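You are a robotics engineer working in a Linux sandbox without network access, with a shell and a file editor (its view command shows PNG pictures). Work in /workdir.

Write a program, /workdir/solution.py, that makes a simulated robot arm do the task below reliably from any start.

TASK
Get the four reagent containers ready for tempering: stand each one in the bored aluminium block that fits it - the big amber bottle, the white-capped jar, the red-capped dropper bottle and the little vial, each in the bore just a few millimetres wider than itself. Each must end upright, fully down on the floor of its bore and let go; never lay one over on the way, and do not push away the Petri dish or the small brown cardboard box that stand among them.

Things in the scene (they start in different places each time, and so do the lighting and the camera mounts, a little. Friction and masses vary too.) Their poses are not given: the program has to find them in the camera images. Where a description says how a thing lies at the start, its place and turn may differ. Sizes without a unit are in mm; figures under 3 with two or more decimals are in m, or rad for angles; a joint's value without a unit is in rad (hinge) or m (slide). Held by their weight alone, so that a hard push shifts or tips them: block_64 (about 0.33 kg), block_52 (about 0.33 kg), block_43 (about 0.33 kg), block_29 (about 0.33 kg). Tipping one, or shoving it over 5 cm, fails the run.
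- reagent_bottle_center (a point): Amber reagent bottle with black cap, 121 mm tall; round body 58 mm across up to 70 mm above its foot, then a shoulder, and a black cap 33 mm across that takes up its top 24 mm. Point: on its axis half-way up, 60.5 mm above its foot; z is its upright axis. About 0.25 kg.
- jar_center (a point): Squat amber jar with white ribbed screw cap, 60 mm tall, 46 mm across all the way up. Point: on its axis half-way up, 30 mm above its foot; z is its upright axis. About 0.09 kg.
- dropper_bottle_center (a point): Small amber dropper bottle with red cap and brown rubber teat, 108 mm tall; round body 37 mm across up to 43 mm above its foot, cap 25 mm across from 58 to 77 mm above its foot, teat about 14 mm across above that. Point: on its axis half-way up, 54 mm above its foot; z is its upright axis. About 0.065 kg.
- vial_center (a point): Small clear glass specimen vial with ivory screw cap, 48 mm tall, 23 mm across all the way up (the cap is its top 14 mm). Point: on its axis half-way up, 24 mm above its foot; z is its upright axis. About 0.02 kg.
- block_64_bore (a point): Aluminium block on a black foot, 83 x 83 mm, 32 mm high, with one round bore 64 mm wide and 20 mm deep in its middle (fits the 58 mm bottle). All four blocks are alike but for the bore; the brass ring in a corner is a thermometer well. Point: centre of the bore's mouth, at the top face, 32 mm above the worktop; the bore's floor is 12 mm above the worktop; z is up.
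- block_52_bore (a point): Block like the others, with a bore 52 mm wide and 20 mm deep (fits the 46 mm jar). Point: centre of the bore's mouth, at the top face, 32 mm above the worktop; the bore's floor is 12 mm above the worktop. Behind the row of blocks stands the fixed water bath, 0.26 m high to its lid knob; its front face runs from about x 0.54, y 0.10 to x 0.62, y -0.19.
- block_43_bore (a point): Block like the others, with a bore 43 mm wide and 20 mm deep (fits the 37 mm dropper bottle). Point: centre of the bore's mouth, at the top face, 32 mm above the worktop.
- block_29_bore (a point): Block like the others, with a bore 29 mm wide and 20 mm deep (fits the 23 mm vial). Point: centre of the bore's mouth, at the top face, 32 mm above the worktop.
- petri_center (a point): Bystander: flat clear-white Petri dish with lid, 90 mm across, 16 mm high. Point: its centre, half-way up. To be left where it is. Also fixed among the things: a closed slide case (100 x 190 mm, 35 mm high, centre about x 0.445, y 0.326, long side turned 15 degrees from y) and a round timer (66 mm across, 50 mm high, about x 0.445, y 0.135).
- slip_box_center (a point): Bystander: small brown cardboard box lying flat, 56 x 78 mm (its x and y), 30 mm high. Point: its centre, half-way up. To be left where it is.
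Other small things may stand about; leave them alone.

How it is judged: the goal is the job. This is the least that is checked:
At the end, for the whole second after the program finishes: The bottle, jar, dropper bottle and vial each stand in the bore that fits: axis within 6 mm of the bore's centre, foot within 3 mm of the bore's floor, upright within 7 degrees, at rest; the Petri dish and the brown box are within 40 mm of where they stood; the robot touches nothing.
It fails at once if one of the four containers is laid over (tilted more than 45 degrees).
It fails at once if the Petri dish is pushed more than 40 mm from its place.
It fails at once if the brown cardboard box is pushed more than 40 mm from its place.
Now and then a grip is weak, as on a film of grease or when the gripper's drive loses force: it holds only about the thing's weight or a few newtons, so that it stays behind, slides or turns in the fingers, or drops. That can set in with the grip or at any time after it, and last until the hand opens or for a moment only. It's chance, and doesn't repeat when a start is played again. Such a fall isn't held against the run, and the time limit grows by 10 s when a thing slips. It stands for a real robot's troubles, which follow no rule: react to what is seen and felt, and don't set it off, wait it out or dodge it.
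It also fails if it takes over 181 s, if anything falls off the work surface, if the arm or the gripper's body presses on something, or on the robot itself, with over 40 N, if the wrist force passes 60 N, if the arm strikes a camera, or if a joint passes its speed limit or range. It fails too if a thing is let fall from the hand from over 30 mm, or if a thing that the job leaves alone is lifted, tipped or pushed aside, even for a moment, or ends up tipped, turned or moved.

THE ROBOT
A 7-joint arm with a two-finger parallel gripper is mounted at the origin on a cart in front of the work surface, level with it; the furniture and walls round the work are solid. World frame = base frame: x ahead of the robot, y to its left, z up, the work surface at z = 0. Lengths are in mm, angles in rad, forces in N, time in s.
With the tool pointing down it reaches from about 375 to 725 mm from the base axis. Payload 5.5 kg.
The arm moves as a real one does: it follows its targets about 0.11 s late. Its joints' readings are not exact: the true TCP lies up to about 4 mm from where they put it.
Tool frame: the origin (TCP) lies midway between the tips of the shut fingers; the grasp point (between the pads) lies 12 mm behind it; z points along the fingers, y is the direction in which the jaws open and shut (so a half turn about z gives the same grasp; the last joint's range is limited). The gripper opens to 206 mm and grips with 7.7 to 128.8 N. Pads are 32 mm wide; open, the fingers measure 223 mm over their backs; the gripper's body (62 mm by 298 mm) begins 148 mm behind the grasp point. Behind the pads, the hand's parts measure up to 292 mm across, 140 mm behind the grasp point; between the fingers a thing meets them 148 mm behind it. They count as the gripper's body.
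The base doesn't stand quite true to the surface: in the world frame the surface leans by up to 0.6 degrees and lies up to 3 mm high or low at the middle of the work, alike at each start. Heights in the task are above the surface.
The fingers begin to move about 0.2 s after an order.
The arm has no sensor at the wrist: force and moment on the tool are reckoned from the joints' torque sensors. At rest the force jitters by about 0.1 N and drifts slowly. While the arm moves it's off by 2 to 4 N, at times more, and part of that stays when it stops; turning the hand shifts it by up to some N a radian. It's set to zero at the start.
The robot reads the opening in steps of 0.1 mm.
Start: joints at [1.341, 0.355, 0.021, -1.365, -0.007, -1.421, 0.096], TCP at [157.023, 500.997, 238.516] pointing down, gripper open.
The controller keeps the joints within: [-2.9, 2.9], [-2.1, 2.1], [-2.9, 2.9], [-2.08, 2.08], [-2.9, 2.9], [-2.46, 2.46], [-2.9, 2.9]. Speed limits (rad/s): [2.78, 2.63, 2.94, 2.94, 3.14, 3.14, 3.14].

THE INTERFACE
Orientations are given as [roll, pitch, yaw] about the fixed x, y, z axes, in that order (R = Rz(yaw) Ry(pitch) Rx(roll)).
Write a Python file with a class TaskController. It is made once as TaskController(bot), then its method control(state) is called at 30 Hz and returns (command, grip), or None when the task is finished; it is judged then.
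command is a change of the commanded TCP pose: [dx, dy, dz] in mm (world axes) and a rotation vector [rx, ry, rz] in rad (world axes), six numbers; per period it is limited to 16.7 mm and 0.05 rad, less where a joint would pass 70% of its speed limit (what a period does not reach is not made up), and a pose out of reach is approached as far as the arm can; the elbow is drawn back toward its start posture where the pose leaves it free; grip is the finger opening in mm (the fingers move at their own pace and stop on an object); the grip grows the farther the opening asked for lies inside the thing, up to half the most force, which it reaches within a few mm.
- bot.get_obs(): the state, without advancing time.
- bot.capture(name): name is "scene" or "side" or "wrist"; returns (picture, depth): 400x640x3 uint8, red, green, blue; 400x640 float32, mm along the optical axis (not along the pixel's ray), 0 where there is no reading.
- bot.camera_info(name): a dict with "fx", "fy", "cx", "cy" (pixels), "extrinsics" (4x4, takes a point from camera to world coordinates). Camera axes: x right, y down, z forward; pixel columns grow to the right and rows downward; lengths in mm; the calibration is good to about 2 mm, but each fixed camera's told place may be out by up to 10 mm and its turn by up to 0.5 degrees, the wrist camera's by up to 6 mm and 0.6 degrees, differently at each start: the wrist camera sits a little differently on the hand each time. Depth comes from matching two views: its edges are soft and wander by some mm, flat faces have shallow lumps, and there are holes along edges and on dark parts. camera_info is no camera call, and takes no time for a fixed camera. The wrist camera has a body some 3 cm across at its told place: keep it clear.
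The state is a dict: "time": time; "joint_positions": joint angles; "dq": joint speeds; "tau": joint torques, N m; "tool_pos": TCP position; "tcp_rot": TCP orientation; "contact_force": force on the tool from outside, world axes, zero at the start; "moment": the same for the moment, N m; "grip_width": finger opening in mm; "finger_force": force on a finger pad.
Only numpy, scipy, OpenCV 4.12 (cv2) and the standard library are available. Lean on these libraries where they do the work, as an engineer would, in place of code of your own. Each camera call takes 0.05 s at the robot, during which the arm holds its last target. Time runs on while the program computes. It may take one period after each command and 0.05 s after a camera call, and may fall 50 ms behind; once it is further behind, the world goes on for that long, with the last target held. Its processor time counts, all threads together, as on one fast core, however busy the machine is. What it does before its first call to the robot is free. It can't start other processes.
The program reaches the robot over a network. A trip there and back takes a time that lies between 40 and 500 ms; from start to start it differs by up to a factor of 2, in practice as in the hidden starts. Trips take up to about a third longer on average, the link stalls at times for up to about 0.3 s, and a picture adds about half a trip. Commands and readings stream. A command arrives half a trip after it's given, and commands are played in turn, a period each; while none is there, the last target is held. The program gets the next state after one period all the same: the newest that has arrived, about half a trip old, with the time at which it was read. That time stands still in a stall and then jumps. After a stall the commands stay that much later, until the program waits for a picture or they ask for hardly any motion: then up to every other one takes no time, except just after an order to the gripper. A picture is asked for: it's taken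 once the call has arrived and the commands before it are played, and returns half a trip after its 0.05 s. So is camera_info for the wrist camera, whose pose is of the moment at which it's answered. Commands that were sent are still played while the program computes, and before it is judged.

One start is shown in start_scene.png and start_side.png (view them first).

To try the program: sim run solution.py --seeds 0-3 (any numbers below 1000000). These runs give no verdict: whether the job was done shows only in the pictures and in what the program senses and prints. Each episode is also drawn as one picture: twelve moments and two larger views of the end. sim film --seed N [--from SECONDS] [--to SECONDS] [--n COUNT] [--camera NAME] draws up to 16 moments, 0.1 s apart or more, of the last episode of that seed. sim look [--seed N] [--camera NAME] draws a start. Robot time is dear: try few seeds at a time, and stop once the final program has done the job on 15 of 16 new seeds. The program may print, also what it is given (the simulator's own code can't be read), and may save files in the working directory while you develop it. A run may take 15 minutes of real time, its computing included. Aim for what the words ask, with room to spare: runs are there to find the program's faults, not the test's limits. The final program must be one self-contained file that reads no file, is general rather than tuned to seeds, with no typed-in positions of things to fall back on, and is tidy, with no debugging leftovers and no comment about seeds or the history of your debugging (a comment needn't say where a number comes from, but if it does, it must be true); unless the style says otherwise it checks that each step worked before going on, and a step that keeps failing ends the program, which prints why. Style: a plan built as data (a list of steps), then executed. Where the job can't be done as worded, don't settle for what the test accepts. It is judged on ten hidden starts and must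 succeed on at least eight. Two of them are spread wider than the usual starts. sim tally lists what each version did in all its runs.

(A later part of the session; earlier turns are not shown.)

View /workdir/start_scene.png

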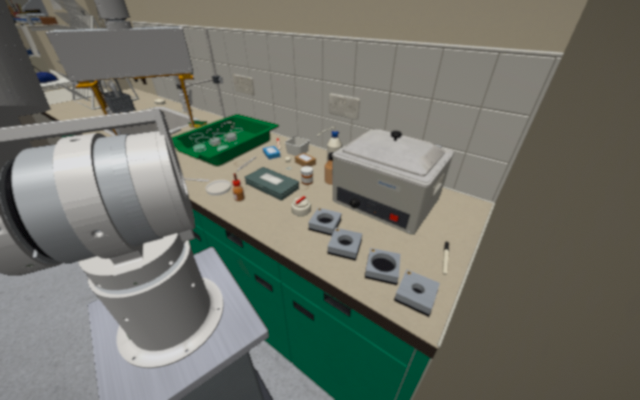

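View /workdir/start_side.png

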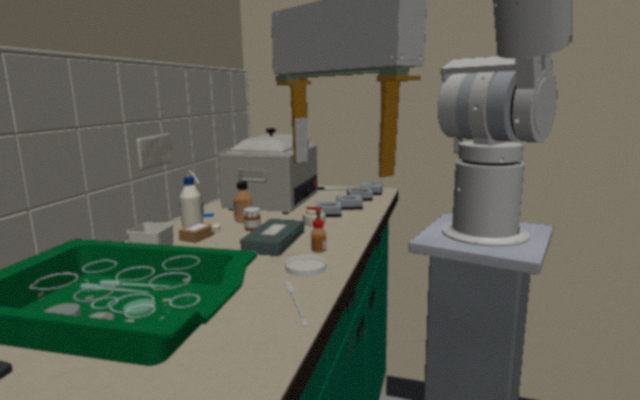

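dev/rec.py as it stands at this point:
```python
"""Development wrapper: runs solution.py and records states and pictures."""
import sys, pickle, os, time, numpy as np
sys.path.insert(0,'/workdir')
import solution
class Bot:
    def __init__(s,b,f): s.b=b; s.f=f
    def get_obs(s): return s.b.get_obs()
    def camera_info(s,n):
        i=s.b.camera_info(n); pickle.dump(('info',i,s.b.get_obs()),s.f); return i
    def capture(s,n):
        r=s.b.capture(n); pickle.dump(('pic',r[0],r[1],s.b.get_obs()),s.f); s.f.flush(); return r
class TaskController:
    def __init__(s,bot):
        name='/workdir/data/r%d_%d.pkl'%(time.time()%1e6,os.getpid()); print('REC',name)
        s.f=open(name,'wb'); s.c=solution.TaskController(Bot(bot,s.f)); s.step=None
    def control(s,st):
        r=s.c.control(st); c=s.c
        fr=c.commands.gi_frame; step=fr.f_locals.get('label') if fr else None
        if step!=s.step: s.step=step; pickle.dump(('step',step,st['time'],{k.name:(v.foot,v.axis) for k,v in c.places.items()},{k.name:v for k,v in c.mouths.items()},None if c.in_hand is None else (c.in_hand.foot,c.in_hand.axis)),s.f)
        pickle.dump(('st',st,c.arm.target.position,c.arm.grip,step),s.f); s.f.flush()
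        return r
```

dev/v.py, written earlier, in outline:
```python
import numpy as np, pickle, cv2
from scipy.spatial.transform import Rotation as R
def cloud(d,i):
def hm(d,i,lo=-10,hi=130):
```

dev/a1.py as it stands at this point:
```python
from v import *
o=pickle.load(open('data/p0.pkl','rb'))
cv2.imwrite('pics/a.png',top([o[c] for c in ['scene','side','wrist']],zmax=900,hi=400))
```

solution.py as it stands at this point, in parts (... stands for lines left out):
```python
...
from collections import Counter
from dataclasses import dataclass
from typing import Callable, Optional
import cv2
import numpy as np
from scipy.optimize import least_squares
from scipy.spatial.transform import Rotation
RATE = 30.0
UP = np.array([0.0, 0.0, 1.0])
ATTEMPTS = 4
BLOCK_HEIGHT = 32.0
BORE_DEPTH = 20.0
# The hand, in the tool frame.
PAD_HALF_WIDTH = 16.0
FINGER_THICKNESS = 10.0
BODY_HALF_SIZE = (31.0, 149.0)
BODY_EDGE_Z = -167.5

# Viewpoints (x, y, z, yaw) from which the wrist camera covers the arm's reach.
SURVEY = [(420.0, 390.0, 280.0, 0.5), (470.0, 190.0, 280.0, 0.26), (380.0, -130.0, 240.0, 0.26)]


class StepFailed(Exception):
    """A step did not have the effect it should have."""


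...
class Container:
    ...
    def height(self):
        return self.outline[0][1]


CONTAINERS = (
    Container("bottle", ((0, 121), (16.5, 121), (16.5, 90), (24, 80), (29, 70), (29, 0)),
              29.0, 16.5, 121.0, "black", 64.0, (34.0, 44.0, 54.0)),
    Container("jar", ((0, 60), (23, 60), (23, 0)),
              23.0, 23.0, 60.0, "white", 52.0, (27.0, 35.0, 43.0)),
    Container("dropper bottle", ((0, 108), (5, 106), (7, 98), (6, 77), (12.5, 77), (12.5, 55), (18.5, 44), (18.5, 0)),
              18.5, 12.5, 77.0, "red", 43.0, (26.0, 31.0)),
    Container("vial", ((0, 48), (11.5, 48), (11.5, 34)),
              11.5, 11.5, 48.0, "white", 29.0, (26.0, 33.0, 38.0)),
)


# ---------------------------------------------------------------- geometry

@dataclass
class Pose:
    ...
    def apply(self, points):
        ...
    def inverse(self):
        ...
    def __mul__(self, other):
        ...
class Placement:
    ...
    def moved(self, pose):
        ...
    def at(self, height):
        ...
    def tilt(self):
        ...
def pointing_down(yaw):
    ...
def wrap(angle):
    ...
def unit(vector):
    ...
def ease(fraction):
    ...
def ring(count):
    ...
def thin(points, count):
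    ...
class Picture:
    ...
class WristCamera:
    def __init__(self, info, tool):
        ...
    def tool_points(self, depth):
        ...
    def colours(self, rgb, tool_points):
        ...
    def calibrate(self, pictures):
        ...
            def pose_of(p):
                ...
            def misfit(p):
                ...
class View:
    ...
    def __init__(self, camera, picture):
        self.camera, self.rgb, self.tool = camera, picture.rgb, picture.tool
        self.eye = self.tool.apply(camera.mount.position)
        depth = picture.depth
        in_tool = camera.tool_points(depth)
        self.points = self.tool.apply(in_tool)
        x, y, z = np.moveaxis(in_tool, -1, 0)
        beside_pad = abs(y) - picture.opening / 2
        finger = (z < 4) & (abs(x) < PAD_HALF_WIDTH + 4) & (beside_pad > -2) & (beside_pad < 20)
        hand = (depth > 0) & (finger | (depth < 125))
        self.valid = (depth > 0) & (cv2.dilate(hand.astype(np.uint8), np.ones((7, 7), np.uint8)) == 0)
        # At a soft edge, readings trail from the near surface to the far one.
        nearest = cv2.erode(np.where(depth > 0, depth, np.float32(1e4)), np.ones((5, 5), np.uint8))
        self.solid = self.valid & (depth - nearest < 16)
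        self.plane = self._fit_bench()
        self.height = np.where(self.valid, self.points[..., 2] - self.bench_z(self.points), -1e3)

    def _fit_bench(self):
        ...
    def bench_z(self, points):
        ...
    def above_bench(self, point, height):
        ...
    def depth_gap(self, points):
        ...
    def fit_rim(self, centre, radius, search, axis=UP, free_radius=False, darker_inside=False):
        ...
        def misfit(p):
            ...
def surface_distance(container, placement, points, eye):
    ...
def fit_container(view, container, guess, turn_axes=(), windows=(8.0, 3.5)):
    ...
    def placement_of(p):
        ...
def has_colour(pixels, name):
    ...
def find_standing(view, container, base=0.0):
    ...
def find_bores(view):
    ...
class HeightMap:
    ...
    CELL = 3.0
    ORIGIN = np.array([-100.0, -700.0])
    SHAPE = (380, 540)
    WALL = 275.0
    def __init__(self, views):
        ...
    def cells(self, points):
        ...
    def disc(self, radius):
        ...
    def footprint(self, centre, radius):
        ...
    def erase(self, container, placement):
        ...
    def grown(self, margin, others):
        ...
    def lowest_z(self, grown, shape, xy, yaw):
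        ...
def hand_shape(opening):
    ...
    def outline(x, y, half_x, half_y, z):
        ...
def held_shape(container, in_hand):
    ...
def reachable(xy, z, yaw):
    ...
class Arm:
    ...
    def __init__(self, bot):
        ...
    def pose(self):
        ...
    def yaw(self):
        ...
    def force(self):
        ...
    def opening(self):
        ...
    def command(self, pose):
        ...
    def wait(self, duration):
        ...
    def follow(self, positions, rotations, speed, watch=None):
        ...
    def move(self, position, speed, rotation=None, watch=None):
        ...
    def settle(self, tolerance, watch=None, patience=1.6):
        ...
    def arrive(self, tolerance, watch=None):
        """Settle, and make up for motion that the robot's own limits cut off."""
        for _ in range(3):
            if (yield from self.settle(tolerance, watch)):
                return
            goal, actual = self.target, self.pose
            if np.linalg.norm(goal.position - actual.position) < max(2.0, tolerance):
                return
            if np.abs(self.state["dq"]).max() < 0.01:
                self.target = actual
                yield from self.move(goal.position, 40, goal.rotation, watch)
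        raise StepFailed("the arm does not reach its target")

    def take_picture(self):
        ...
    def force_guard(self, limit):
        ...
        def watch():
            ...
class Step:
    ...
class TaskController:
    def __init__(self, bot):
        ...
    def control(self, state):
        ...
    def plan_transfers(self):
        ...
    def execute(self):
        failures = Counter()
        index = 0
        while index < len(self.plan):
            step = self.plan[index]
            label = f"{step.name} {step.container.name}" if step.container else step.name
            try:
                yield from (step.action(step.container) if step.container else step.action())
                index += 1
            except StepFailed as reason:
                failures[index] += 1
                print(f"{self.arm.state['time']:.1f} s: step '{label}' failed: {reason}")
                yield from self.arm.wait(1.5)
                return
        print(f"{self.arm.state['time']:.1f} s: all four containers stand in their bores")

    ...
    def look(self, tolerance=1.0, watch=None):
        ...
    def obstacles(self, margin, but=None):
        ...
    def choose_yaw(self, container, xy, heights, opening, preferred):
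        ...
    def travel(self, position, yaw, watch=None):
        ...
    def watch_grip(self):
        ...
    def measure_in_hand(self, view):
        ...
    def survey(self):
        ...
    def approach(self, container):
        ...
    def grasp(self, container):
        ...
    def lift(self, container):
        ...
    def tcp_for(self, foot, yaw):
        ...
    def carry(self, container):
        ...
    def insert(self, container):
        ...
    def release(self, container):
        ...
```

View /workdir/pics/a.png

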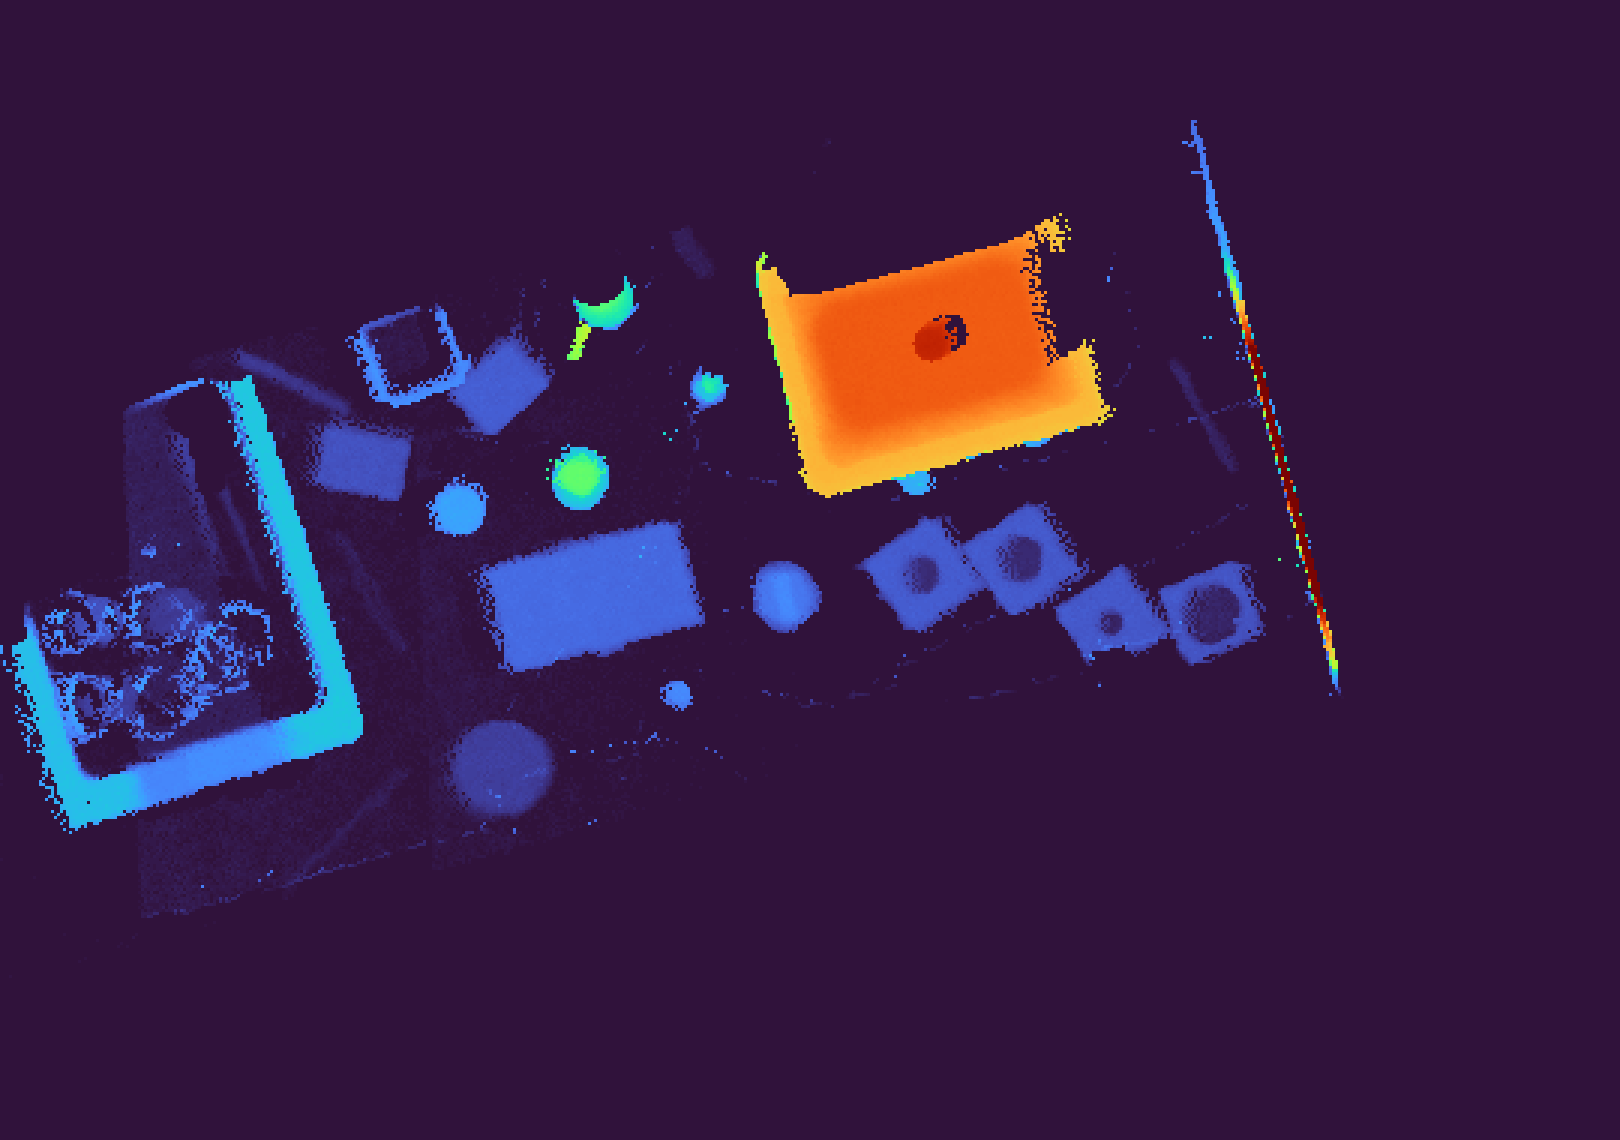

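```bash
cd /workdir; python3 - <<'E'
s=open('solution.py').read()
s=s.replace("[(420.0, 390.0, 280.0, 0.5), (470.0, 190.0, 280.0, 0.26), (380.0, -130.0, 240.0, 0.26)]","[(600.0, 320.0, 270.0, 0.26), (400.0, 200.0, 280.0, 0.26), (380.0, -130.0, 240.0, 0.26)]")
s=s.replace("""        self.solid = self.valid & (depth - nearest < 16)
""","""        solid = (self.valid & (depth - nearest < 16)).astype(np.uint8)
        self.solid = (solid > 0) & (cv2.boxFilter(solid, -1, (3, 3), normalize=False) > 4)
""")
open('solution.py','w').write(s)
E
sim run dev/rec.py --seeds 1-2
```

```text
seed 1: ran (90.62 s, 1.25 s of it while the program computed)
  peaks (forces smoothed over 0.04 s; joint_speed as a share of its limit): {'wrist_N': 3.61, 'joint_speed': 0.43}
  printed:
    REC /workdir/data/r218676_1206.pkl
       in hand bottle [-0.21 -0.29 -0.19] -0.6 [-0.5  0.  34.3]
       in hand bottle [ 0.06 -0.2  -0.18] -0.4 [-0.5  0.  34.3]
       bore [-0.   -1.97  2.08] 0.35
       seated [-0.57  0.93 -0.56]
       in hand vial [-0.65 -0.18 -1.71] 1.1 [-0.8  0.  26.4]
       in hand vial [-0.43  0.04 -1.67] -0.8 [-0.8  0.  26.4]
       bore [ 0.03 -1.19  1.11] 0.31
       seated [-0.74 -0.13  1.41]
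       in hand jar [ 0.75 -0.08 -0.24] -0.2 [-0.4  0.  27.3]
       in hand jar [ 0.68 -0.08 -0.19] -0.7 [-0.4  0.  27.3]
       bore [ 0.01 -1.13  0.53] 0.39
       seated [ 0.58  0.93 -0.22]
       in hand dropper bottle [-0.7  -0.58 -0.51] -0.8 [-0.4  0.  26.4]
       in hand dropper bottle [-0.78 -0.32 -0.68] -0.7 [-0.4  0.  26.4]
       bore [-1.28 -1.99 -0.93] 0.38
       seated [ 0.58  1.5  -0.19]
    89.3 s: all four containers stand in their bores
seed 2: ran (90.69 s, 1.2 s of it while the program computed)
  peaks (forces smoothed over 0.04 s; joint_speed as a share of its limit): {'wrist_N': 5.52, 'joint_speed': 0.52}
  printed:
    REC /workdir/data/r218676_1207.pkl
       in hand jar [ 0.14  0.15 -0.55] -0.4 [ 0.2  0.  42.8]
       in hand jar [ 0.04  0.1  -0.57] -0.1 [ 0.2  0.  42.8]
       bore [ 1.33 -0.43  2.18] 0.5
       seated [-0.27 -0.06 -0.38]
       in hand bottle [-2.26  0.02 -0.16] -1.9 [-0.6  0.  34.4]
       in hand bottle [-2.13  0.12 -0.28] -1.7 [-0.6  0.  34.4]
       bore [0.16 0.19 1.19] 0.38
       seated [-0.02  0.21 -0.39]
       in hand vial [ 1.53  0.01 -2.19] 0.6 [-0.6  0.  26.4]
       in hand vial [ 1.33 -0.01 -2.07] 1.1 [-0.6  0.  26.4]
       bore [-0.81 -1.    1.1 ] 0.35
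       seated [0.99 0.53 1.34]
       in hand dropper bottle [-2.03 -0.23 -0.64] -1.7 [-0.7  0.  26.4]
       in hand dropper bottle [-2.67 -0.21 -0.6 ] -2.2 [-0.7  0.  26.4]
       bore [-0.82 -1.94  0.49] 0.33
       seated [ 1.58  0.54 -0.86]
    89.3 s: all four containers stand in their bores
seed 1 drawn, picture: /workdir/pics/film_4_1.png
seed 2 drawn, picture: /workdir/pics/film_4_2.png
2 run
```

View /workdir/pics/film_4_2.png

```bash
cd /workdir; cat > dev/ld.py <<'E'
from v import *
import sys,glob;sys.path.insert(0,'/workdir')
from solution import *
def tp(st): return Pose(np.array(st['tool_pos']),R.from_euler('xyz',st['tcp_rot']))
class Rec:
    def __init__(s,key):
        f=open(sorted(glob.glob(f'/workdir/data/*{key}*.pkl'))[-1],'rb');s.pics=[];s.st=[];s.steps=[];s.pst=[];s.info=None
        while 1:
            try:r=pickle.load(f)
            except Exception:break
            if r[0]=='info':s.info=s.info or r[1:]
            elif r[0]=='pic':s.pics.append(Picture(r[1],r[2],tp(r[3]),r[3]['grip_width']));s.pst.append((r[3]['time'],s.steps[-1] if s.steps else None))
            elif r[0]=='st':s.st.append(r[1:])
            else:s.steps.append(r[1:])
        s.cam=WristCamera(s.info[0],tp(s.info[1]));m=s.cam.mount;s.cam.calibrate(s.pics[:4]);s.cal=(s.cam.mount.position-m.position,(s.cam.mount.rotation*m.rotation.inv()).as_rotvec(degrees=True))
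    def trace(s,a,b,k=2):
        for st,tg,g,step in s.st[::k]:
            if a<=st['time']<=b:print('%.2f'%st['time'],tg.round(1),(st['tool_pos']-tg).round(1),st['contact_force'].round(1),'g %.1f %.1f %.1f'%(g,st['grip_width'],st['finger_force']),step)
    def sheet(s,ks,name='pics/a.png',crop=True,n=4):
        ims=[]
        for k in ks:
            im=s.pics[k].rgb[...,::-1]
            im=cv2.resize(im[140:290,210:410],None,fx=2.4,fy=2.4,interpolation=cv2.INTER_CUBIC) if crop else im[:300].copy()
            cv2.putText(im,'%d %.1f %s'%(k,s.pst[k][0],s.pst[k][1] and s.pst[k][1][0]),(3,15),0,.5,(0,0,255),2);ims.append(im)
        while len(ims)%n:ims.append(ims[0]*0)
        cv2.imwrite(name,np.vstack([np.hstack(ims[i:i+n]) for i in range(0,len(ims),n)]))
E
cat > dev/t2.py <<'E'
from ld import *
r=Rec('1207');print(r.cal,Rec('1206').cal)
print([(s[0],round(s[1],1)) for s in r.steps])
r.sheet(range(4,len(r.pics)))
t={s[0]:s[1] for s in r.steps}
r.trace(t['grasp bottle']+1,t['carry bottle'],3);r.trace(t['insert bottle'],t['approach vial'],3)
E
python3 dev/t2.py
```

View /workdir/pics/a.png

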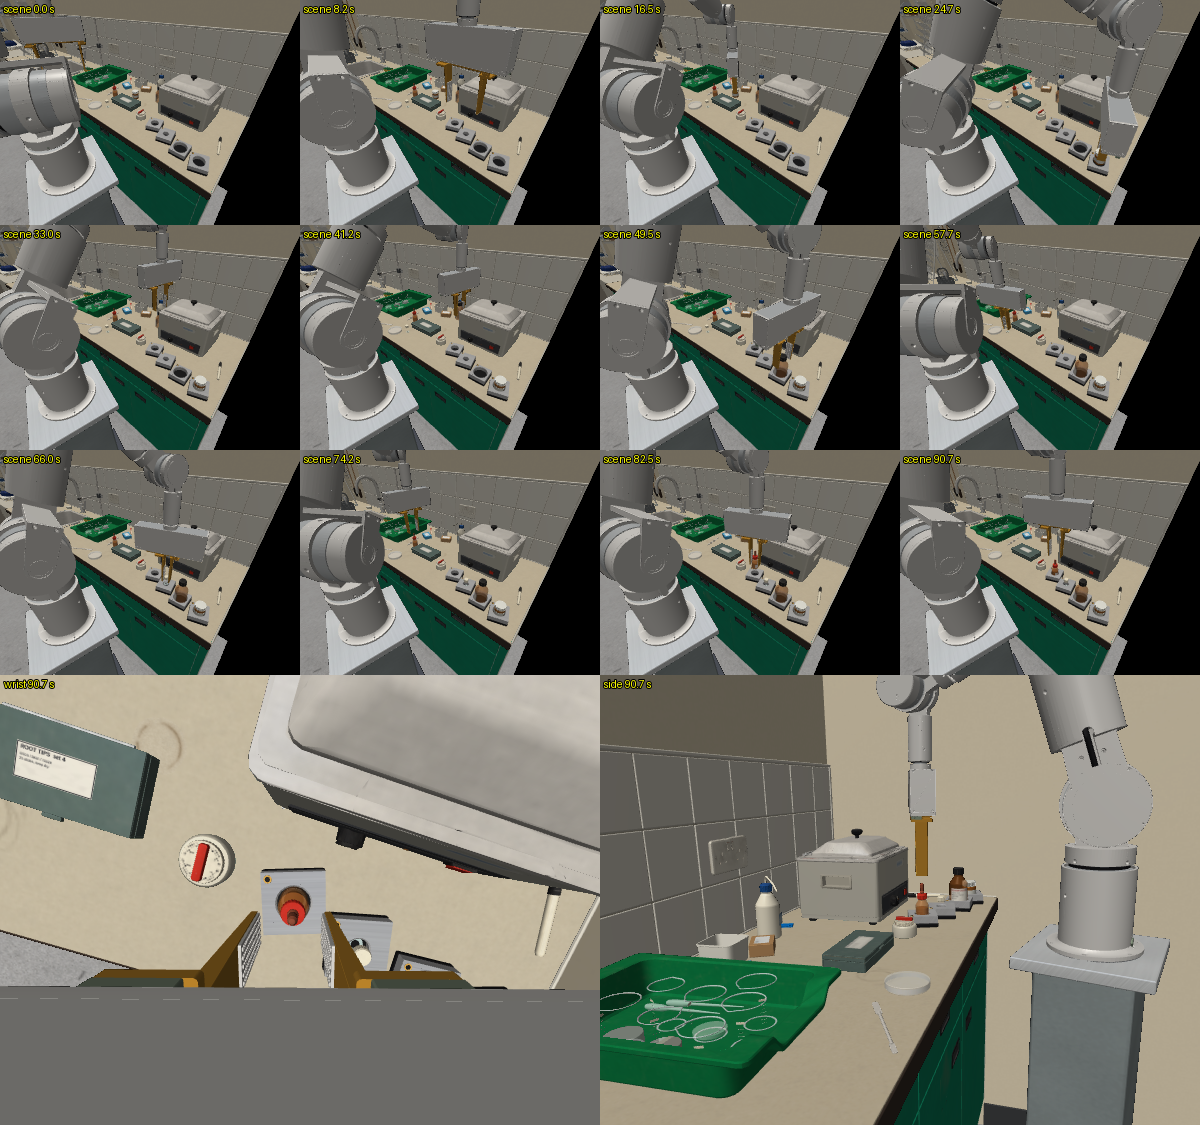

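```text
(array([ 5.37 , -1.307, -1.338]), array([ 0.189,  0.057, -0.226])) (array([2.976, 3.899, 0.69 ]), array([0.119, 0.184, 0.167]))
[('survey', 0.0), ('approach jar', 7.5), ('grasp jar', 12.1), ('lift jar', 15.0), ('carry jar', 16.0), ('insert jar', 21.8), ('release jar', 25.9), ('approach bottle', 27.4), ('grasp bottle', 33.5), ('lift bottle', 38.4), ('carry bottle', 39.5), ('insert bottle', 44.6), ('release bottle', 48.3), ('approach vial', 50.3), ('grasp vial', 54.9), ('lift vial', 57.7), ('carry vial', 58.7), ('insert vial', 62.5), ('release vial', 66.8), ('approach dropper bottle', 68.3), ('grasp dropper bottle', 73.0), ('lift dropper bottle', 76.7), ('carry dropper bottle', 77.7), ('insert dropper bottle', 82.7), ('release dropper bottle', 87.2), (None, 89.2)]
34.66 [650.7 214.6 126.2] [0.2 0.3 2.3] [-0.1 -0.3 -0.1] g 84.0 84.0 0.0 grasp bottle
34.75 [650.7 214.6 122.7] [0.1 0.3 5.8] [ 0.2 -0.3  0.1] g 84.0 84.0 0.0 grasp bottle
34.86 [650.7 214.6 116.8] [-0.4  0.4 11.3] [-0.  -0.5  0.2] g 84.0 84.0 0.0 grasp bottle
34.96 [650.7 214.6 108.6] [ 0.1  0.2 18.2] [-0.3 -0.6  0.1] g 84.0 84.0 0.0 grasp bottle
35.06 [650.7 214.6  98.6] [ 1.9  0.8 25.9] [-0.4 -0.8  0.9] g 84.0 84.0 0.0 grasp bottle
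35.16 [650.7 214.6  87.3] [ 2.3  1.1 31.6] [-0.3 -0.4  0.9] g 84.0 84.0 0.0 grasp bottle
35.26 [650.7 214.6  75.5] [ 1.1  0.7 34.5] [1.6 0.1 1.4] g 84.0 84.0 0.0 grasp bottle
35.36 [650.7 214.6  64. ] [ 0.1  0.4 35.3] [ 0.9 -0.6  0.3] g 84.0 84.0 0.0 grasp bottle
35.46 [650.7 214.6  53.4] [-0.2  0.2 34.4] [-0.3 -0.1  0.7] g 84.0 84.0 0.0 grasp bottle
35.56 [650.7 214.6  44.6] [-0.2  0.2 31.4] [ 0.1 -0.4  0.2] g 84.0 84.0 0.0 grasp bottle
35.66 [650.7 214.6  38. ] [-0.2  0.2 26.4] [ 1.5 -0.1  0.4] g 84.0 84.0 0.0 grasp bottle
35.76 [650.7 214.6  33.6] [-0.4  0.2 20.1] [ 1.4  0.5 -0.1] g 84.0 84.0 0.0 grasp bottle
35.86 [650.7 214.6  31.5] [-0.4  0.2 13.3] [1.4 0.2 0.6] g 84.0 84.0 0.0 grasp bottle
35.96 [650.7 214.6  31. ] [-0.3  0.2  7.2] [ 1.2 -0.3 -0.1] g 84.0 84.0 0.0 grasp bottle
36.06 [650.7 214.6  31. ] [-0.1  0.3  3. ] [0.5 0.4 0.2] g 84.0 84.0 0.0 grasp bottle
36.16 [650.7 214.6  31. ] [0.1 0.4 1. ] [-0.2  0.7  0.2] g 84.0 84.0 0.0 grasp bottle
36.26 [650.7 214.6  31. ] [-0.   0.3  0.5] [-0.1  0.5  0.6] g 84.0 84.0 0.0 grasp bottle
36.36 [650.7 214.6  31. ] [-0.5  0.1  0.3] [-0.2  0.6  0.6] g 84.0 84.0 0.0 grasp bottle
36.46 [650.7 214.6  31. ] [-1. -0. -0.] [-0.3  0.4  0.9] g 84.0 84.0 0.0 grasp bottle
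36.56 [650.7 214.6  31. ] [-1.6 -0.3 -0.5] [-0.3  0.4  0.3] g 84.0 84.0 0.0 grasp bottle
36.66 [650.7 214.6  31. ] [-1.4 -0.2 -0.5] [-0.2  0.1  0.3] g 84.0 84.0 0.0 grasp bottle
36.76 [650.7 214.6  31. ] [-0.5  0.1 -0. ] [-0.2  0.3  0.1] g 84.0 84.0 0.0 grasp bottle
36.86 [650.7 214.6  31. ] [0.1 0.4 0.3] [-0.1  0.1 -0.1] g 84.0 84.0 0.0 grasp bottle
36.96 [650.7 214.6  31. ] [0.2 0.4 0.4] [-0.1 -0.  -0. ] g 84.0 84.0 0.0 grasp bottle
37.06 [650.7 214.6  31. ] [0.2 0.4 0.3] [-0.2  0.1 -0.1] g 63.0 84.0 0.0 grasp bottle
37.16 [650.7 214.6  31. ] [0.3 0.5 0.3] [-0.1 -0.  -0.1] g 58.5 84.0 0.0 grasp bottle
37.26 [650.7 214.6  31. ] [0.4 0.5 0.4] [-0.   0.3 -0.2] g 54.0 84.0 0.0 grasp bottle
37.36 [650.7 214.6  31. ] [0.4 0.5 0.4] [-0.1  0.3  0. ] g 49.5 84.0 0.0 grasp bottle
37.46 [650.7 214.6  31. ] [0.5 0.5 0.4] [-0.1  0.2 -0.1] g 45.0 70.5 0.0 grasp bottle
37.56 [650.7 214.6  31. ] [0.5 0.6 0.4] [-0.2  0.3 -0. ] g 40.5 61.0 0.0 grasp bottle
37.66 [650.7 214.6  31. ] [0.5 0.6 0.4] [-0.1  0.2  0.3] g 36.0 57.0 64.4 grasp bottle
37.76 [650.7 214.6  31. ] [0.5 0.6 0.4] [-0.8 -0.1  1. ] g 31.5 57.0 64.4 grasp bottle
37.86 [650.7 214.6  31. ] [0.5 0.6 0.4] [-1.3 -0.3  1.3] g 27.0 57.0 64.4 grasp bottle
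37.96 [650.7 214.6  31. ] [0.6 0.6 0.4] [-1.2 -0.3  1.2] g 25.5 57.0 64.4 grasp bottle
38.06 [650.7 214.6  31. ] [0.6 0.6 0.4] [-1.1 -0.2  1. ] g 25.5 57.0 64.4 grasp bottle
38.16 [650.7 214.6  31. ] [0.7 0.6 0.4] [-1.1 -0.3  0.9] g 25.5 57.0 64.4 grasp bottle
38.26 [650.7 214.6  31. ] [0.7 0.6 0.4] [-1.  -0.4  0.8] g 25.5 57.0 64.4 grasp bottle
38.35 [650.7 214.6  31. ] [0.7 0.6 0.4] [-1.1 -0.4  0.7] g 25.5 57.0 64.4 grasp bottle
38.46 [650.7 214.6  31.2] [0.7 0.6 0.2] [-1.  -0.4  0.6] g 25.5 57.0 64.4 lift bottle
38.56 [650.7 214.6  32.5] [ 0.7  0.6 -1.1] [ 0.4  0.3 -1.3] g 25.5 57.0 64.4 lift bottle
38.66 [650.7 214.6  35. ] [ 0.6  0.6 -3.6] [ 0.5  0.4 -1.3] g 25.5 57.0 64.4 lift bottle
38.76 [650.7 214.6  38. ] [ 0.1  0.5 -6.5] [ 0.1  0.5 -3. ] g 25.5 57.0 64.4 lift bottle
38.86 [650.7 214.6  40.7] [-0.5  0.2 -8.8] [ 0.4  0.8 -3. ] g 25.5 57.0 64.4 lift bottle
38.96 [650.7 214.6  42.4] [-1.   0.1 -9.4] [ 0.9  1.  -3.3] g 25.5 57.0 64.4 lift bottle
39.06 [650.7 214.6  42.9] [-1.4 -0.1 -8.4] [ 0.5  0.9 -4.3] g 25.5 57.0 64.4 lift bottle
39.16 [650.7 214.6  43. ] [-1.1  0.  -5.3] [-0.   0.8 -4.4] g 25.5 57.0 64.4 lift bottle
39.26 [650.7 214.6  43. ] [-0.2  0.3 -1.7] [-0.3  0.4 -3.9] g 25.5 57.0 64.4 lift bottle
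39.36 [650.7 214.6  43. ] [0.3 0.4 0.1] [-0.4 -0.6 -4.1] g 25.5 57.0 64.4 lift bottle
39.46 [650.7 214.6  43. ] [0.2 0.4 0.4] [-0.3 -0.8 -4.7] g 25.5 57.0 64.4 lift bottle
44.62 [ 445.4 -193.7   79.8] [-1.2  1.1  1.3] [-0.1  0.3 -2.7] g 25.5 57.0 64.4 insert bottle
44.72 [ 445.4 -193.7   79.8] [-0.9  0.9 -0.1] [ 0.2  0.5 -2.3] g 25.5 57.0 64.4 insert bottle
44.83 [ 445.4 -193.7   79.8] [-0.3  0.5 -0.1] [-0.2  0.7 -1.9] g 25.5 57.0 64.4 insert bottle
45.12 [ 445.4 -193.7   79.7] [ 0.1  0.4 -0.3] [-0.3  0.9 -1.8] g 25.5 57.0 64.4 insert bottle
45.23 [ 445.4 -193.7   78.8] [-0.3  0.5  0.5] [-0.4  0.7 -1.9] g 25.5 57.0 64.4 insert bottle
45.33 [ 445.4 -193.7   76.6] [-0.5  0.5  2.6] [-0.4  0.7 -1.8] g 25.5 57.0 64.4 insert bottle
45.42 [ 445.4 -193.6   73.4] [-0.1  0.2  5.4] [-0.2  0.7 -1.9] g 25.5 57.0 64.4 insert bottle
45.52 [ 445.5 -193.6   70.1] [0.6 0.1 7.8] [-0.2  0.5 -2.1] g 25.5 57.0 64.4 insert bottle
45.62 [ 445.5 -193.5   67.5] [ 1.1 -0.1  9.1] [ 0.1  0.2 -1.3] g 25.5 57.0 64.4 insert bottle
45.73 [ 445.5 -193.5   66.2] [ 1.  -0.2  7.1] [ 0.5 -0.5 -2.2] g 25.5 57.0 64.4 insert bottle
45.83 [ 445.5 -193.5   65.9] [0.3 0.  3.5] [ 0.6  0.3 -2.4] g 25.5 57.0 64.4 insert bottle
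45.92 [ 445.5 -193.5   65.9] [-0.3  0.3  0.9] [ 0.2  0.3 -2.6] g 25.5 57.0 64.4 insert bottle
46.02 [ 445.5 -193.5   65.9] [-0.2  0.4  0.3] [ 0.4  0.1 -2.2] g 25.5 57.0 64.4 insert bottle
46.12 [ 445.5 -193.5   65.9] [0.  0.4 0.2] [ 0.4 -0.1 -2.2] g 25.5 57.0 64.4 insert bottle
46.22 [ 445.5 -193.5   65.6] [0.1 0.5 0.5] [ 0.4 -0.1 -2.2] g 25.5 57.0 64.4 insert bottle
46.33 [ 445.5 -193.5   64.6] [0.3 0.6 1.5] [ 0.4 -0.1 -2.4] g 25.5 57.0 64.4 insert bottle
46.42 [ 445.5 -193.5   62.8] [0.4 0.5 3.1] [ 0.4  0.2 -2.1] g 25.5 57.0 64.4 insert bottle
46.52 [ 445.5 -193.5   60.7] [0.4 0.3 4.7] [ 0.6  0.2 -2.4] g 25.5 57.0 64.4 insert bottle
46.62 [ 445.5 -193.5   58.8] [0.7 0.3 5.6] [ 0.3  0.3 -2.4] g 25.5 57.0 64.4 insert bottle
46.73 [ 445.5 -193.5   57.5] [0.5 0.3 4.7] [-0.   0.5 -2.6] g 25.5 57.0 64.4 insert bottle
46.83 [ 445.5 -193.5   57. ] [0.1 0.4 2.8] [ 0.3  0.1 -2.5] g 25.5 57.0 64.4 insert bottle
46.92 [ 445.5 -193.5   56.9] [-0.2  0.4  1. ] [ 0.8 -0.1 -2.3] g 25.5 57.0 64.4 insert bottle
47.02 [ 445.5 -193.5   56.9] [-0.2  0.4  0.3] [ 0.7 -0.2 -2.4] g 25.5 57.0 64.4 insert bottle
47.12 [ 445.5 -193.5   56.9] [0.  0.4 0.2] [ 0.6 -0.3 -2.2] g 25.5 57.0 64.4 insert bottle
47.23 [ 445.5 -193.5   56.6] [0.1 0.5 0.5] [ 0.5 -0.3 -2.3] g 25.5 57.0 64.4 insert bottle
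47.33 [ 445.5 -193.5   55.5] [0.2 0.4 1.7] [ 0.6 -0.5 -2.2] g 25.5 57.0 64.4 insert bottle
47.42 [ 445.5 -193.5   53.4] [0.3 0.3 3.6] [ 0.6 -0.6 -2.1] g 25.5 57.0 64.4 insert bottle
47.52 [ 445.5 -193.5   50.7] [0.5 0.2 5.9] [ 0.3 -0.6 -1.8] g 25.5 57.0 64.4 insert bottle
47.62 [ 445.5 -193.5   47.7] [0.6 0.1 7.4] [ 0.5 -0.6 -2.1] g 25.5 57.0 64.4 insert bottle
47.73 [ 445.5 -193.5   45. ] [0.3 0.1 7.1] [ 0.6 -0.5 -2. ] g 25.5 57.0 64.4 insert bottle
47.83 [ 445.5 -193.5   42.9] [-0.   0.   5.9] [ 0.5 -0.1 -1.9] g 25.5 57.0 64.4 insert bottle
47.92 [ 445.5 -193.5   41.8] [-0.3 -0.1  4. ] [ 0.9  0.8 -2.1] g 25.5 57.0 64.4 insert bottle
48.02 [ 445.5 -193.5   41.4] [-0.4 -0.2  2. ] [ 1.3  0.3 -2.2] g 25.5 57.0 64.4 insert bottle
48.12 [ 445.5 -193.5   41.4] [-0.3 -0.3  0.8] [ 1.3  0.3 -2.2] g 25.5 57.0 64.4 insert bottle
48.23 [ 445.5 -193.5   41.4] [-0.2 -0.3  0.5] [ 1.2  0.3 -2. ] g 25.5 57.0 64.4 insert bottle
48.32 [ 445.5 -193.5   41.4] [-0.1 -0.3  0.4] [ 1.2  0.3 -2.2] g 74.0 57.0 64.4 release bottle
48.42 [ 445.5 -193.5   41.4] [-0.  -0.3  0.4] [ 1.3  0.2 -2. ] g 74.0 57.0 64.4 release bottle
48.52 [ 445.5 -193.5   41.4] [ 0.  -0.2  0.4] [ 1.2 -0.1 -2. ] g 74.0 57.0 64.4 release bottle
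48.62 [ 445.5 -193.5   41.4] [0.1 0.1 0.4] [ 1.2 -0.2  0.9] g 74.0 61.2 0.0 release bottle
48.72 [ 445.5 -193.5   41.5] [0.1 0.1 0.3] [ 1.3 -0.2  0.6] g 74.0 72.0 0.0 release bottle
48.83 [ 445.5 -193.5   42.5] [ 0.2  0.1 -0.7] [ 1.2 -0.2  0.6] g 74.0 73.8 0.0 release bottle
48.92 [ 445.5 -193.6   46.3] [ 0.2  0.2 -4.5] [ 1.2 -0.1  0.5] g 74.0 73.9 0.0 release bottle
49.02 [ 445.5 -193.6   53.7] [  0.2   0.3 -11.9] [ 1.2 -0.   0.6] g 74.0 74.0 0.0 release bottle
49.12 [ 445.5 -193.7   64.8] [ -1.    0.8 -22.5] [ 2.2  0.  -1.4] g 74.0 74.0 0.0 release bottle
49.23 [ 445.5 -193.7   78.7] [ -4.3   2.6 -31.1] [-0.1 -0.1 -3. ] g 74.0 74.0 0.0 release bottle
49.33 [ 445.6 -193.8   94.3] [ -2.4   2.9 -34.8] [-0.4  0.4 -2.9] g 74.0 74.0 0.0 release bottle
49.42 [ 445.6 -193.9  110.2] [  0.2   2.6 -36.6] [ 1.  -0.9 -2.3] g 74.0 74.0 0.0 release bottle
49.52 [ 445.6 -194.   124.8] [  0.9   2.1 -34. ] [ 0.5  0.2 -1.5] g 74.0 74.0 0.0 release bottle
49.62 [ 445.6 -194.   137. ] [  1.1   2.3 -30.1] [ 0.6  1.1 -0.2] g 74.0 74.0 0.0 release bottle
49.72 [ 445.6 -194.1  145.7] [  1.5   2.2 -24.7] [ 0.6  0.8 -1.7] g 74.0 74.0 0.0 release bottle
49.83 [ 445.6 -194.1  150.6] [  2.1   2.  -15.3] [ 0.2  1.6 -1. ] g 74.0 74.0 0.0 release bottle
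49.92 [ 445.6 -194.1  152.4] [ 2.   1.3 -7.3] [ 0.7  0.5 -1. ] g 74.0 74.0 0.0 release bottle
50.02 [ 445.6 -194.1  152.5] [ 1.5  0.9 -1.9] [ 0.2 -0.6 -0.5] g 74.0 74.0 0.0 release bottle
50.12 [ 445.6 -194.1  152.5] [ 0.7  0.8 -0. ] [ 0.4 -0.2 -0.8] g 74.0 74.0 0.0 release bottle
50.23 [ 445.6 -194.1  152.5] [0.1 0.7 0. ] [ 0.7 -0.  -0.9] g 74.0 74.0 0.0 release bottle
```

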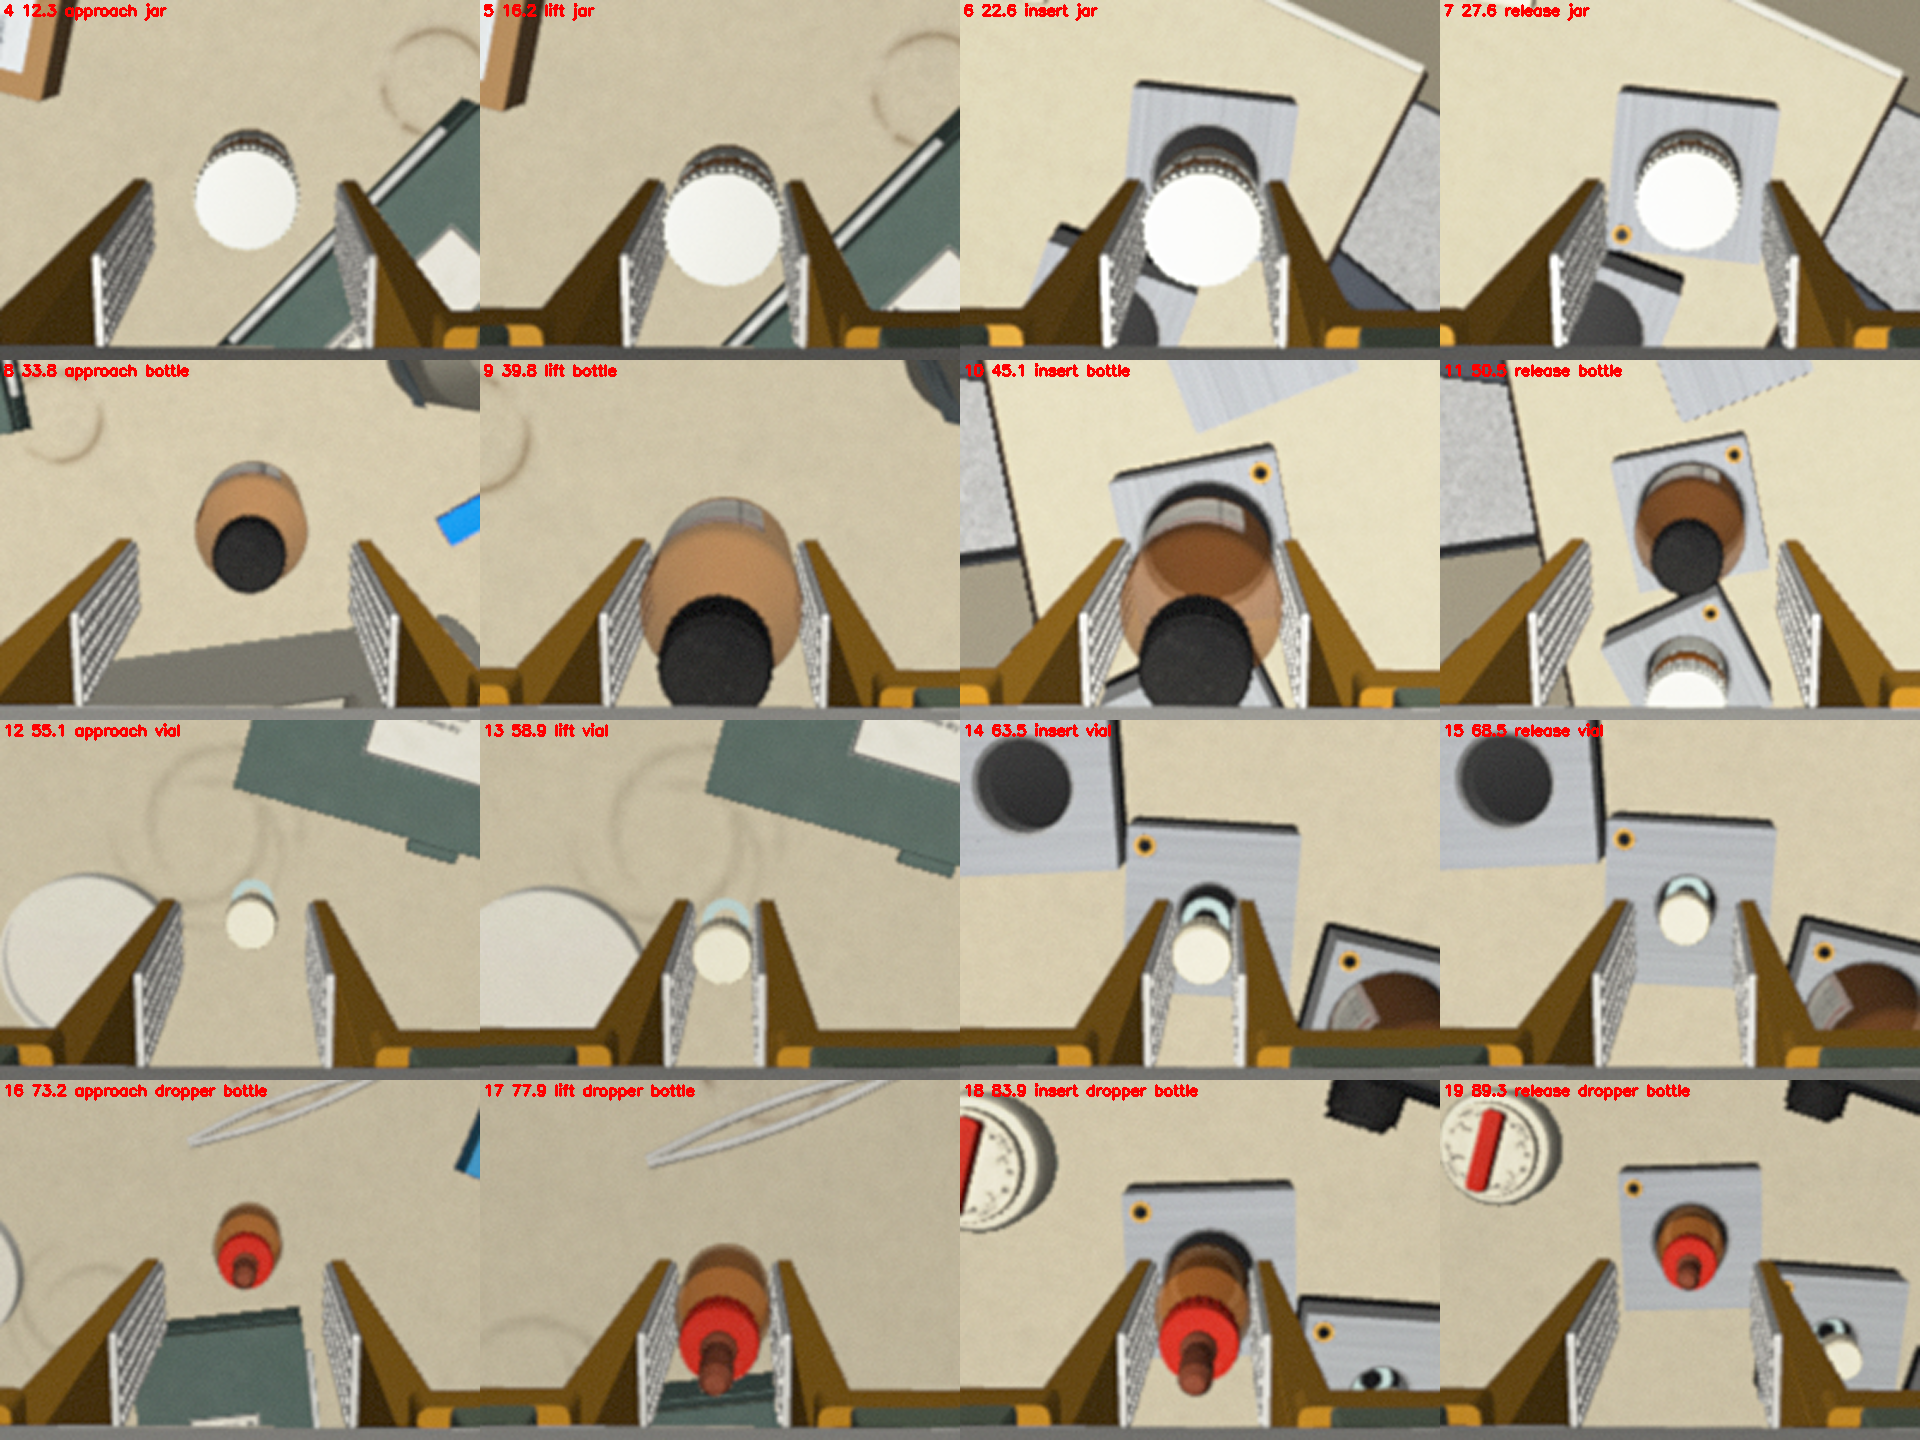

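```bash
cd /workdir; python3 - <<'E'
s=open('solution.py').read()
s=s.replace("""                yield from self.arm.wait(1.5)
""","""                for _ in range(3):
                    yield from self.arm.wait(0.6)
                    self.arm.take_picture()
""")
s=s.replace("((0, 48), (11.5, 48), (11.5, 34)),\n              11.5, 11.5, 48.0","((0, 49.5), (11.5, 49.5), (11.5, 34)),\n              11.5, 11.5, 49.5")
open('solution.py','w').write(s)
E
sim run dev/rec.py --seeds 3-8
```

```text
seed 3: ran (92.08 s, 1.36 s of it while the program computed)
  peaks (forces smoothed over 0.04 s; joint_speed as a share of its limit): {'wrist_N': 14.4, 'joint_speed': 0.5}
  printed:
    REC /workdir/data/r218831_1296.pkl
       in hand dropper bottle [ 1.13  0.22 -0.3 ] -0.4 [-0.3  0.  26.4]
       in hand dropper bottle [ 1.11 -0.05 -0.32] -0.6 [-0.3  0.  26.4]
       bore [ 1.04 -0.99  2.34] 0.32
       seated [-0.29  2.64 -0.7 ]
       in hand bottle [ 0.8  -0.1  -0.46] 0.1 [ 0.1  0.  34.4]
       in hand bottle [ 0.76 -0.21 -0.43] -0.0 [ 0.1  0.  34.4]
       bore [ 1.17 -1.66  1.43] 0.42
       seated [ 0.88 -0.18 -0.59]
       in hand vial [-0.62 -0.3   0.86] -0.2 [-0.5  0.  26.4]
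       in hand vial [-0.86 -0.02  0.93] -0.9 [-0.5  0.  26.4]
       bore [ 0.18 -1.83  0.41] 0.35
       seated [-0.73  0.16 -0.01]
       in hand jar [ 0.09  0.11 -0.06] 0.0 [-0.   0.  27.4]
       in hand jar [ 0.09  0.19 -0.13] -0.3 [-0.   0.  27.4]
       bore [-0.26 -2.45 -0.47] 0.38
       seated [-0.33  0.44 -0.1 ]
    90.7 s: all four containers stand in their bores
seed 4: ran (97.79 s, 1.25 s of it while the program computed)
  peaks (forces smoothed over 0.04 s; joint_speed as a share of its limit): {'wrist_N': 10.21, 'joint_speed': 0.44}
  printed:
    REC /workdir/data/r218832_1297.pkl
       in hand bottle [-0.44 -0.06  0.72] -1.1 [-0.6  0.  34.4]
       in hand bottle [-0.44 -0.03  0.72] -1.2 [-0.6  0.  34.4]
       bore [ 1.82 -1.21 -0.15] 0.36
       seated [ 0.59  1.36 -0.56]
       in hand dropper bottle [-0.8   0.01  1.65] -0.9 [-0.2  0.  26.4]
       in hand dropper bottle [-0.58  0.36  1.56] -0.7 [-0.2  0.  26.4]
       bore [-0.09 -0.93 -0.47] 0.4
       seated [ 0.24  0.56 -0.49]
       in hand jar [0.13 0.26 0.46] -0.9 [-0.8  0.  27.4]
       in hand jar [0.03 0.24 0.41] -0.7 [-0.8  0.  27.4]
       bore [ 0.34 -0.38 -0.21] 0.43
       seated [ 1.24  0.74 -0.45]
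       in hand vial [0.16 0.11 0.21] -2.7 [-0.5  0.  26.3]
       in hand vial [0.06 0.1  0.09] -1.7 [-0.5  0.  26.3]
       bore [-0.11 -0.11 -0.55] 0.32
       seated [ 0.29  1.39 -0.36]
    96.4 s: all four containers stand in their bores
seed 5: ran (12.67 s, 0.44 s of it while the program computed)
  peaks (forces smoothed over 0.04 s; joint_speed as a share of its limit): {'wrist_N': 2.37, 'joint_speed': 0.43}
  printed:
    REC /workdir/data/r218832_1300.pkl
    8.2 s: step 'survey' failed: the dropper bottle or its bore is not in sight
seed 6: ran (91.88 s, 1.27 s of it while the program computed)
  peaks (forces smoothed over 0.04 s; joint_speed as a share of its limit): {'wrist_N': 4.09, 'joint_speed': 0.44}
  printed:
    REC /workdir/data/r218832_1299.pkl
       in hand dropper bottle [ 0.06  0.57 -0.09] -0.9 [-0.7  0.  26.4]
       in hand dropper bottle [ 0.06  0.58 -0.11] -1.2 [-0.7  0.  26.4]
       bore [0.86 0.73 0.12] 0.39
       seated [ 0.71  2.11 -0.72]
       in hand jar [-0.18  0.32  0.03] -1.4 [-0.4  0.  27.3]
       in hand jar [-0.1   0.23  0.01] -1.1 [-0.4  0.  27.3]
       bore [1.09 0.81 0.23] 0.44
       seated [ 1.02  0.42 -0.25]
       in hand vial [ 0.57  0.63 -0.36] 0.1 [-0.1  0.  26.5]
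       in hand vial [ 0.54  0.47 -0.41] -0.2 [-0.1  0.  26.5]
       bore [0.16 0.2  0.29] 0.33
       seated [ 0.76 -0.27 -0.31]
       in hand bottle [-0.76  0.16  0.95] -0.9 [ 0.2  0.  34.2]
       in hand bottle [-1.03 -0.04  0.93] -1.2 [ 0.2  0.  34.2]
       bore [-0.42  0.38  0.28] 0.47
       seated [ 0.47 -0.1  -0.65]
    90.5 s: all four containers stand in their bores
seed 7: ran (12.81 s, 0.4 s of it while the program computed)
  peaks (forces smoothed over 0.04 s; joint_speed as a share of its limit): {'wrist_N': 2.42, 'joint_speed': 0.43}
  printed:
    REC /workdir/data/r218849_1329.pkl
    8.3 s: step 'survey' failed: the dropper bottle or its bore is not in sight
seed 8: ran (91.22 s, 1.23 s of it while the program computed)
  peaks (forces smoothed over 0.04 s; joint_speed as a share of its limit): {'wrist_N': 7.88, 'joint_speed': 0.44}
  printed:
    REC /workdir/data/r218865_1337.pkl
       in hand jar [-0.15  0.26 -0.57] -0.5 [-0.4  0.  27.4]
       in hand jar [-0.2   0.35 -0.56] -0.5 [-0.4  0.  27.4]
       bore [1.32 1.9  1.13] 0.47
       seated [0.59 0.41 0.1 ]
       in hand bottle [-0.63  0.32 -0.16] -0.7 [-0.2  0.  34.4]
       in hand bottle [-0.5   0.32 -0.07] -0.8 [-0.2  0.  34.4]
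       bore [1.17 1.09 0.81] 0.46
       seated [ 1.12 -0.6  -0.01]
       in hand vial [ 1.55  0.5  -0.49] -1.6 [-0.4  0.  38.3]
       in hand vial [ 1.3   0.32 -0.56] -1.1 [-0.4  0.  38.3]
       bore [ 0.2  -0.23  1.07] 0.39
       seated [1.38 1.05 0.38]
       in hand dropper bottle [-0.27  0.14 -1.16] -1.0 [-0.5  0.  26.4]
       in hand dropper bottle [-0.25 -0.18 -1.34] -1.0 [-0.5  0.  26.4]
       bore [-0.83 -1.37  0.82] 0.4
       seated [ 2.31  1.55 -0.06]
    89.9 s: all four containers stand in their bores
seed 3 drawn, picture: /workdir/pics/film_10_3.png
seed 4 drawn, picture: /workdir/pics/film_10_4.png
seed 5 drawn, picture: /workdir/pics/film_10_5.png
seed 6 drawn, picture: /workdir/pics/film_10_6.png
seed 7 drawn, picture: /workdir/pics/film_10_7.png
seed 8 drawn, picture: /workdir/pics/film_10_8.png
6 run
```

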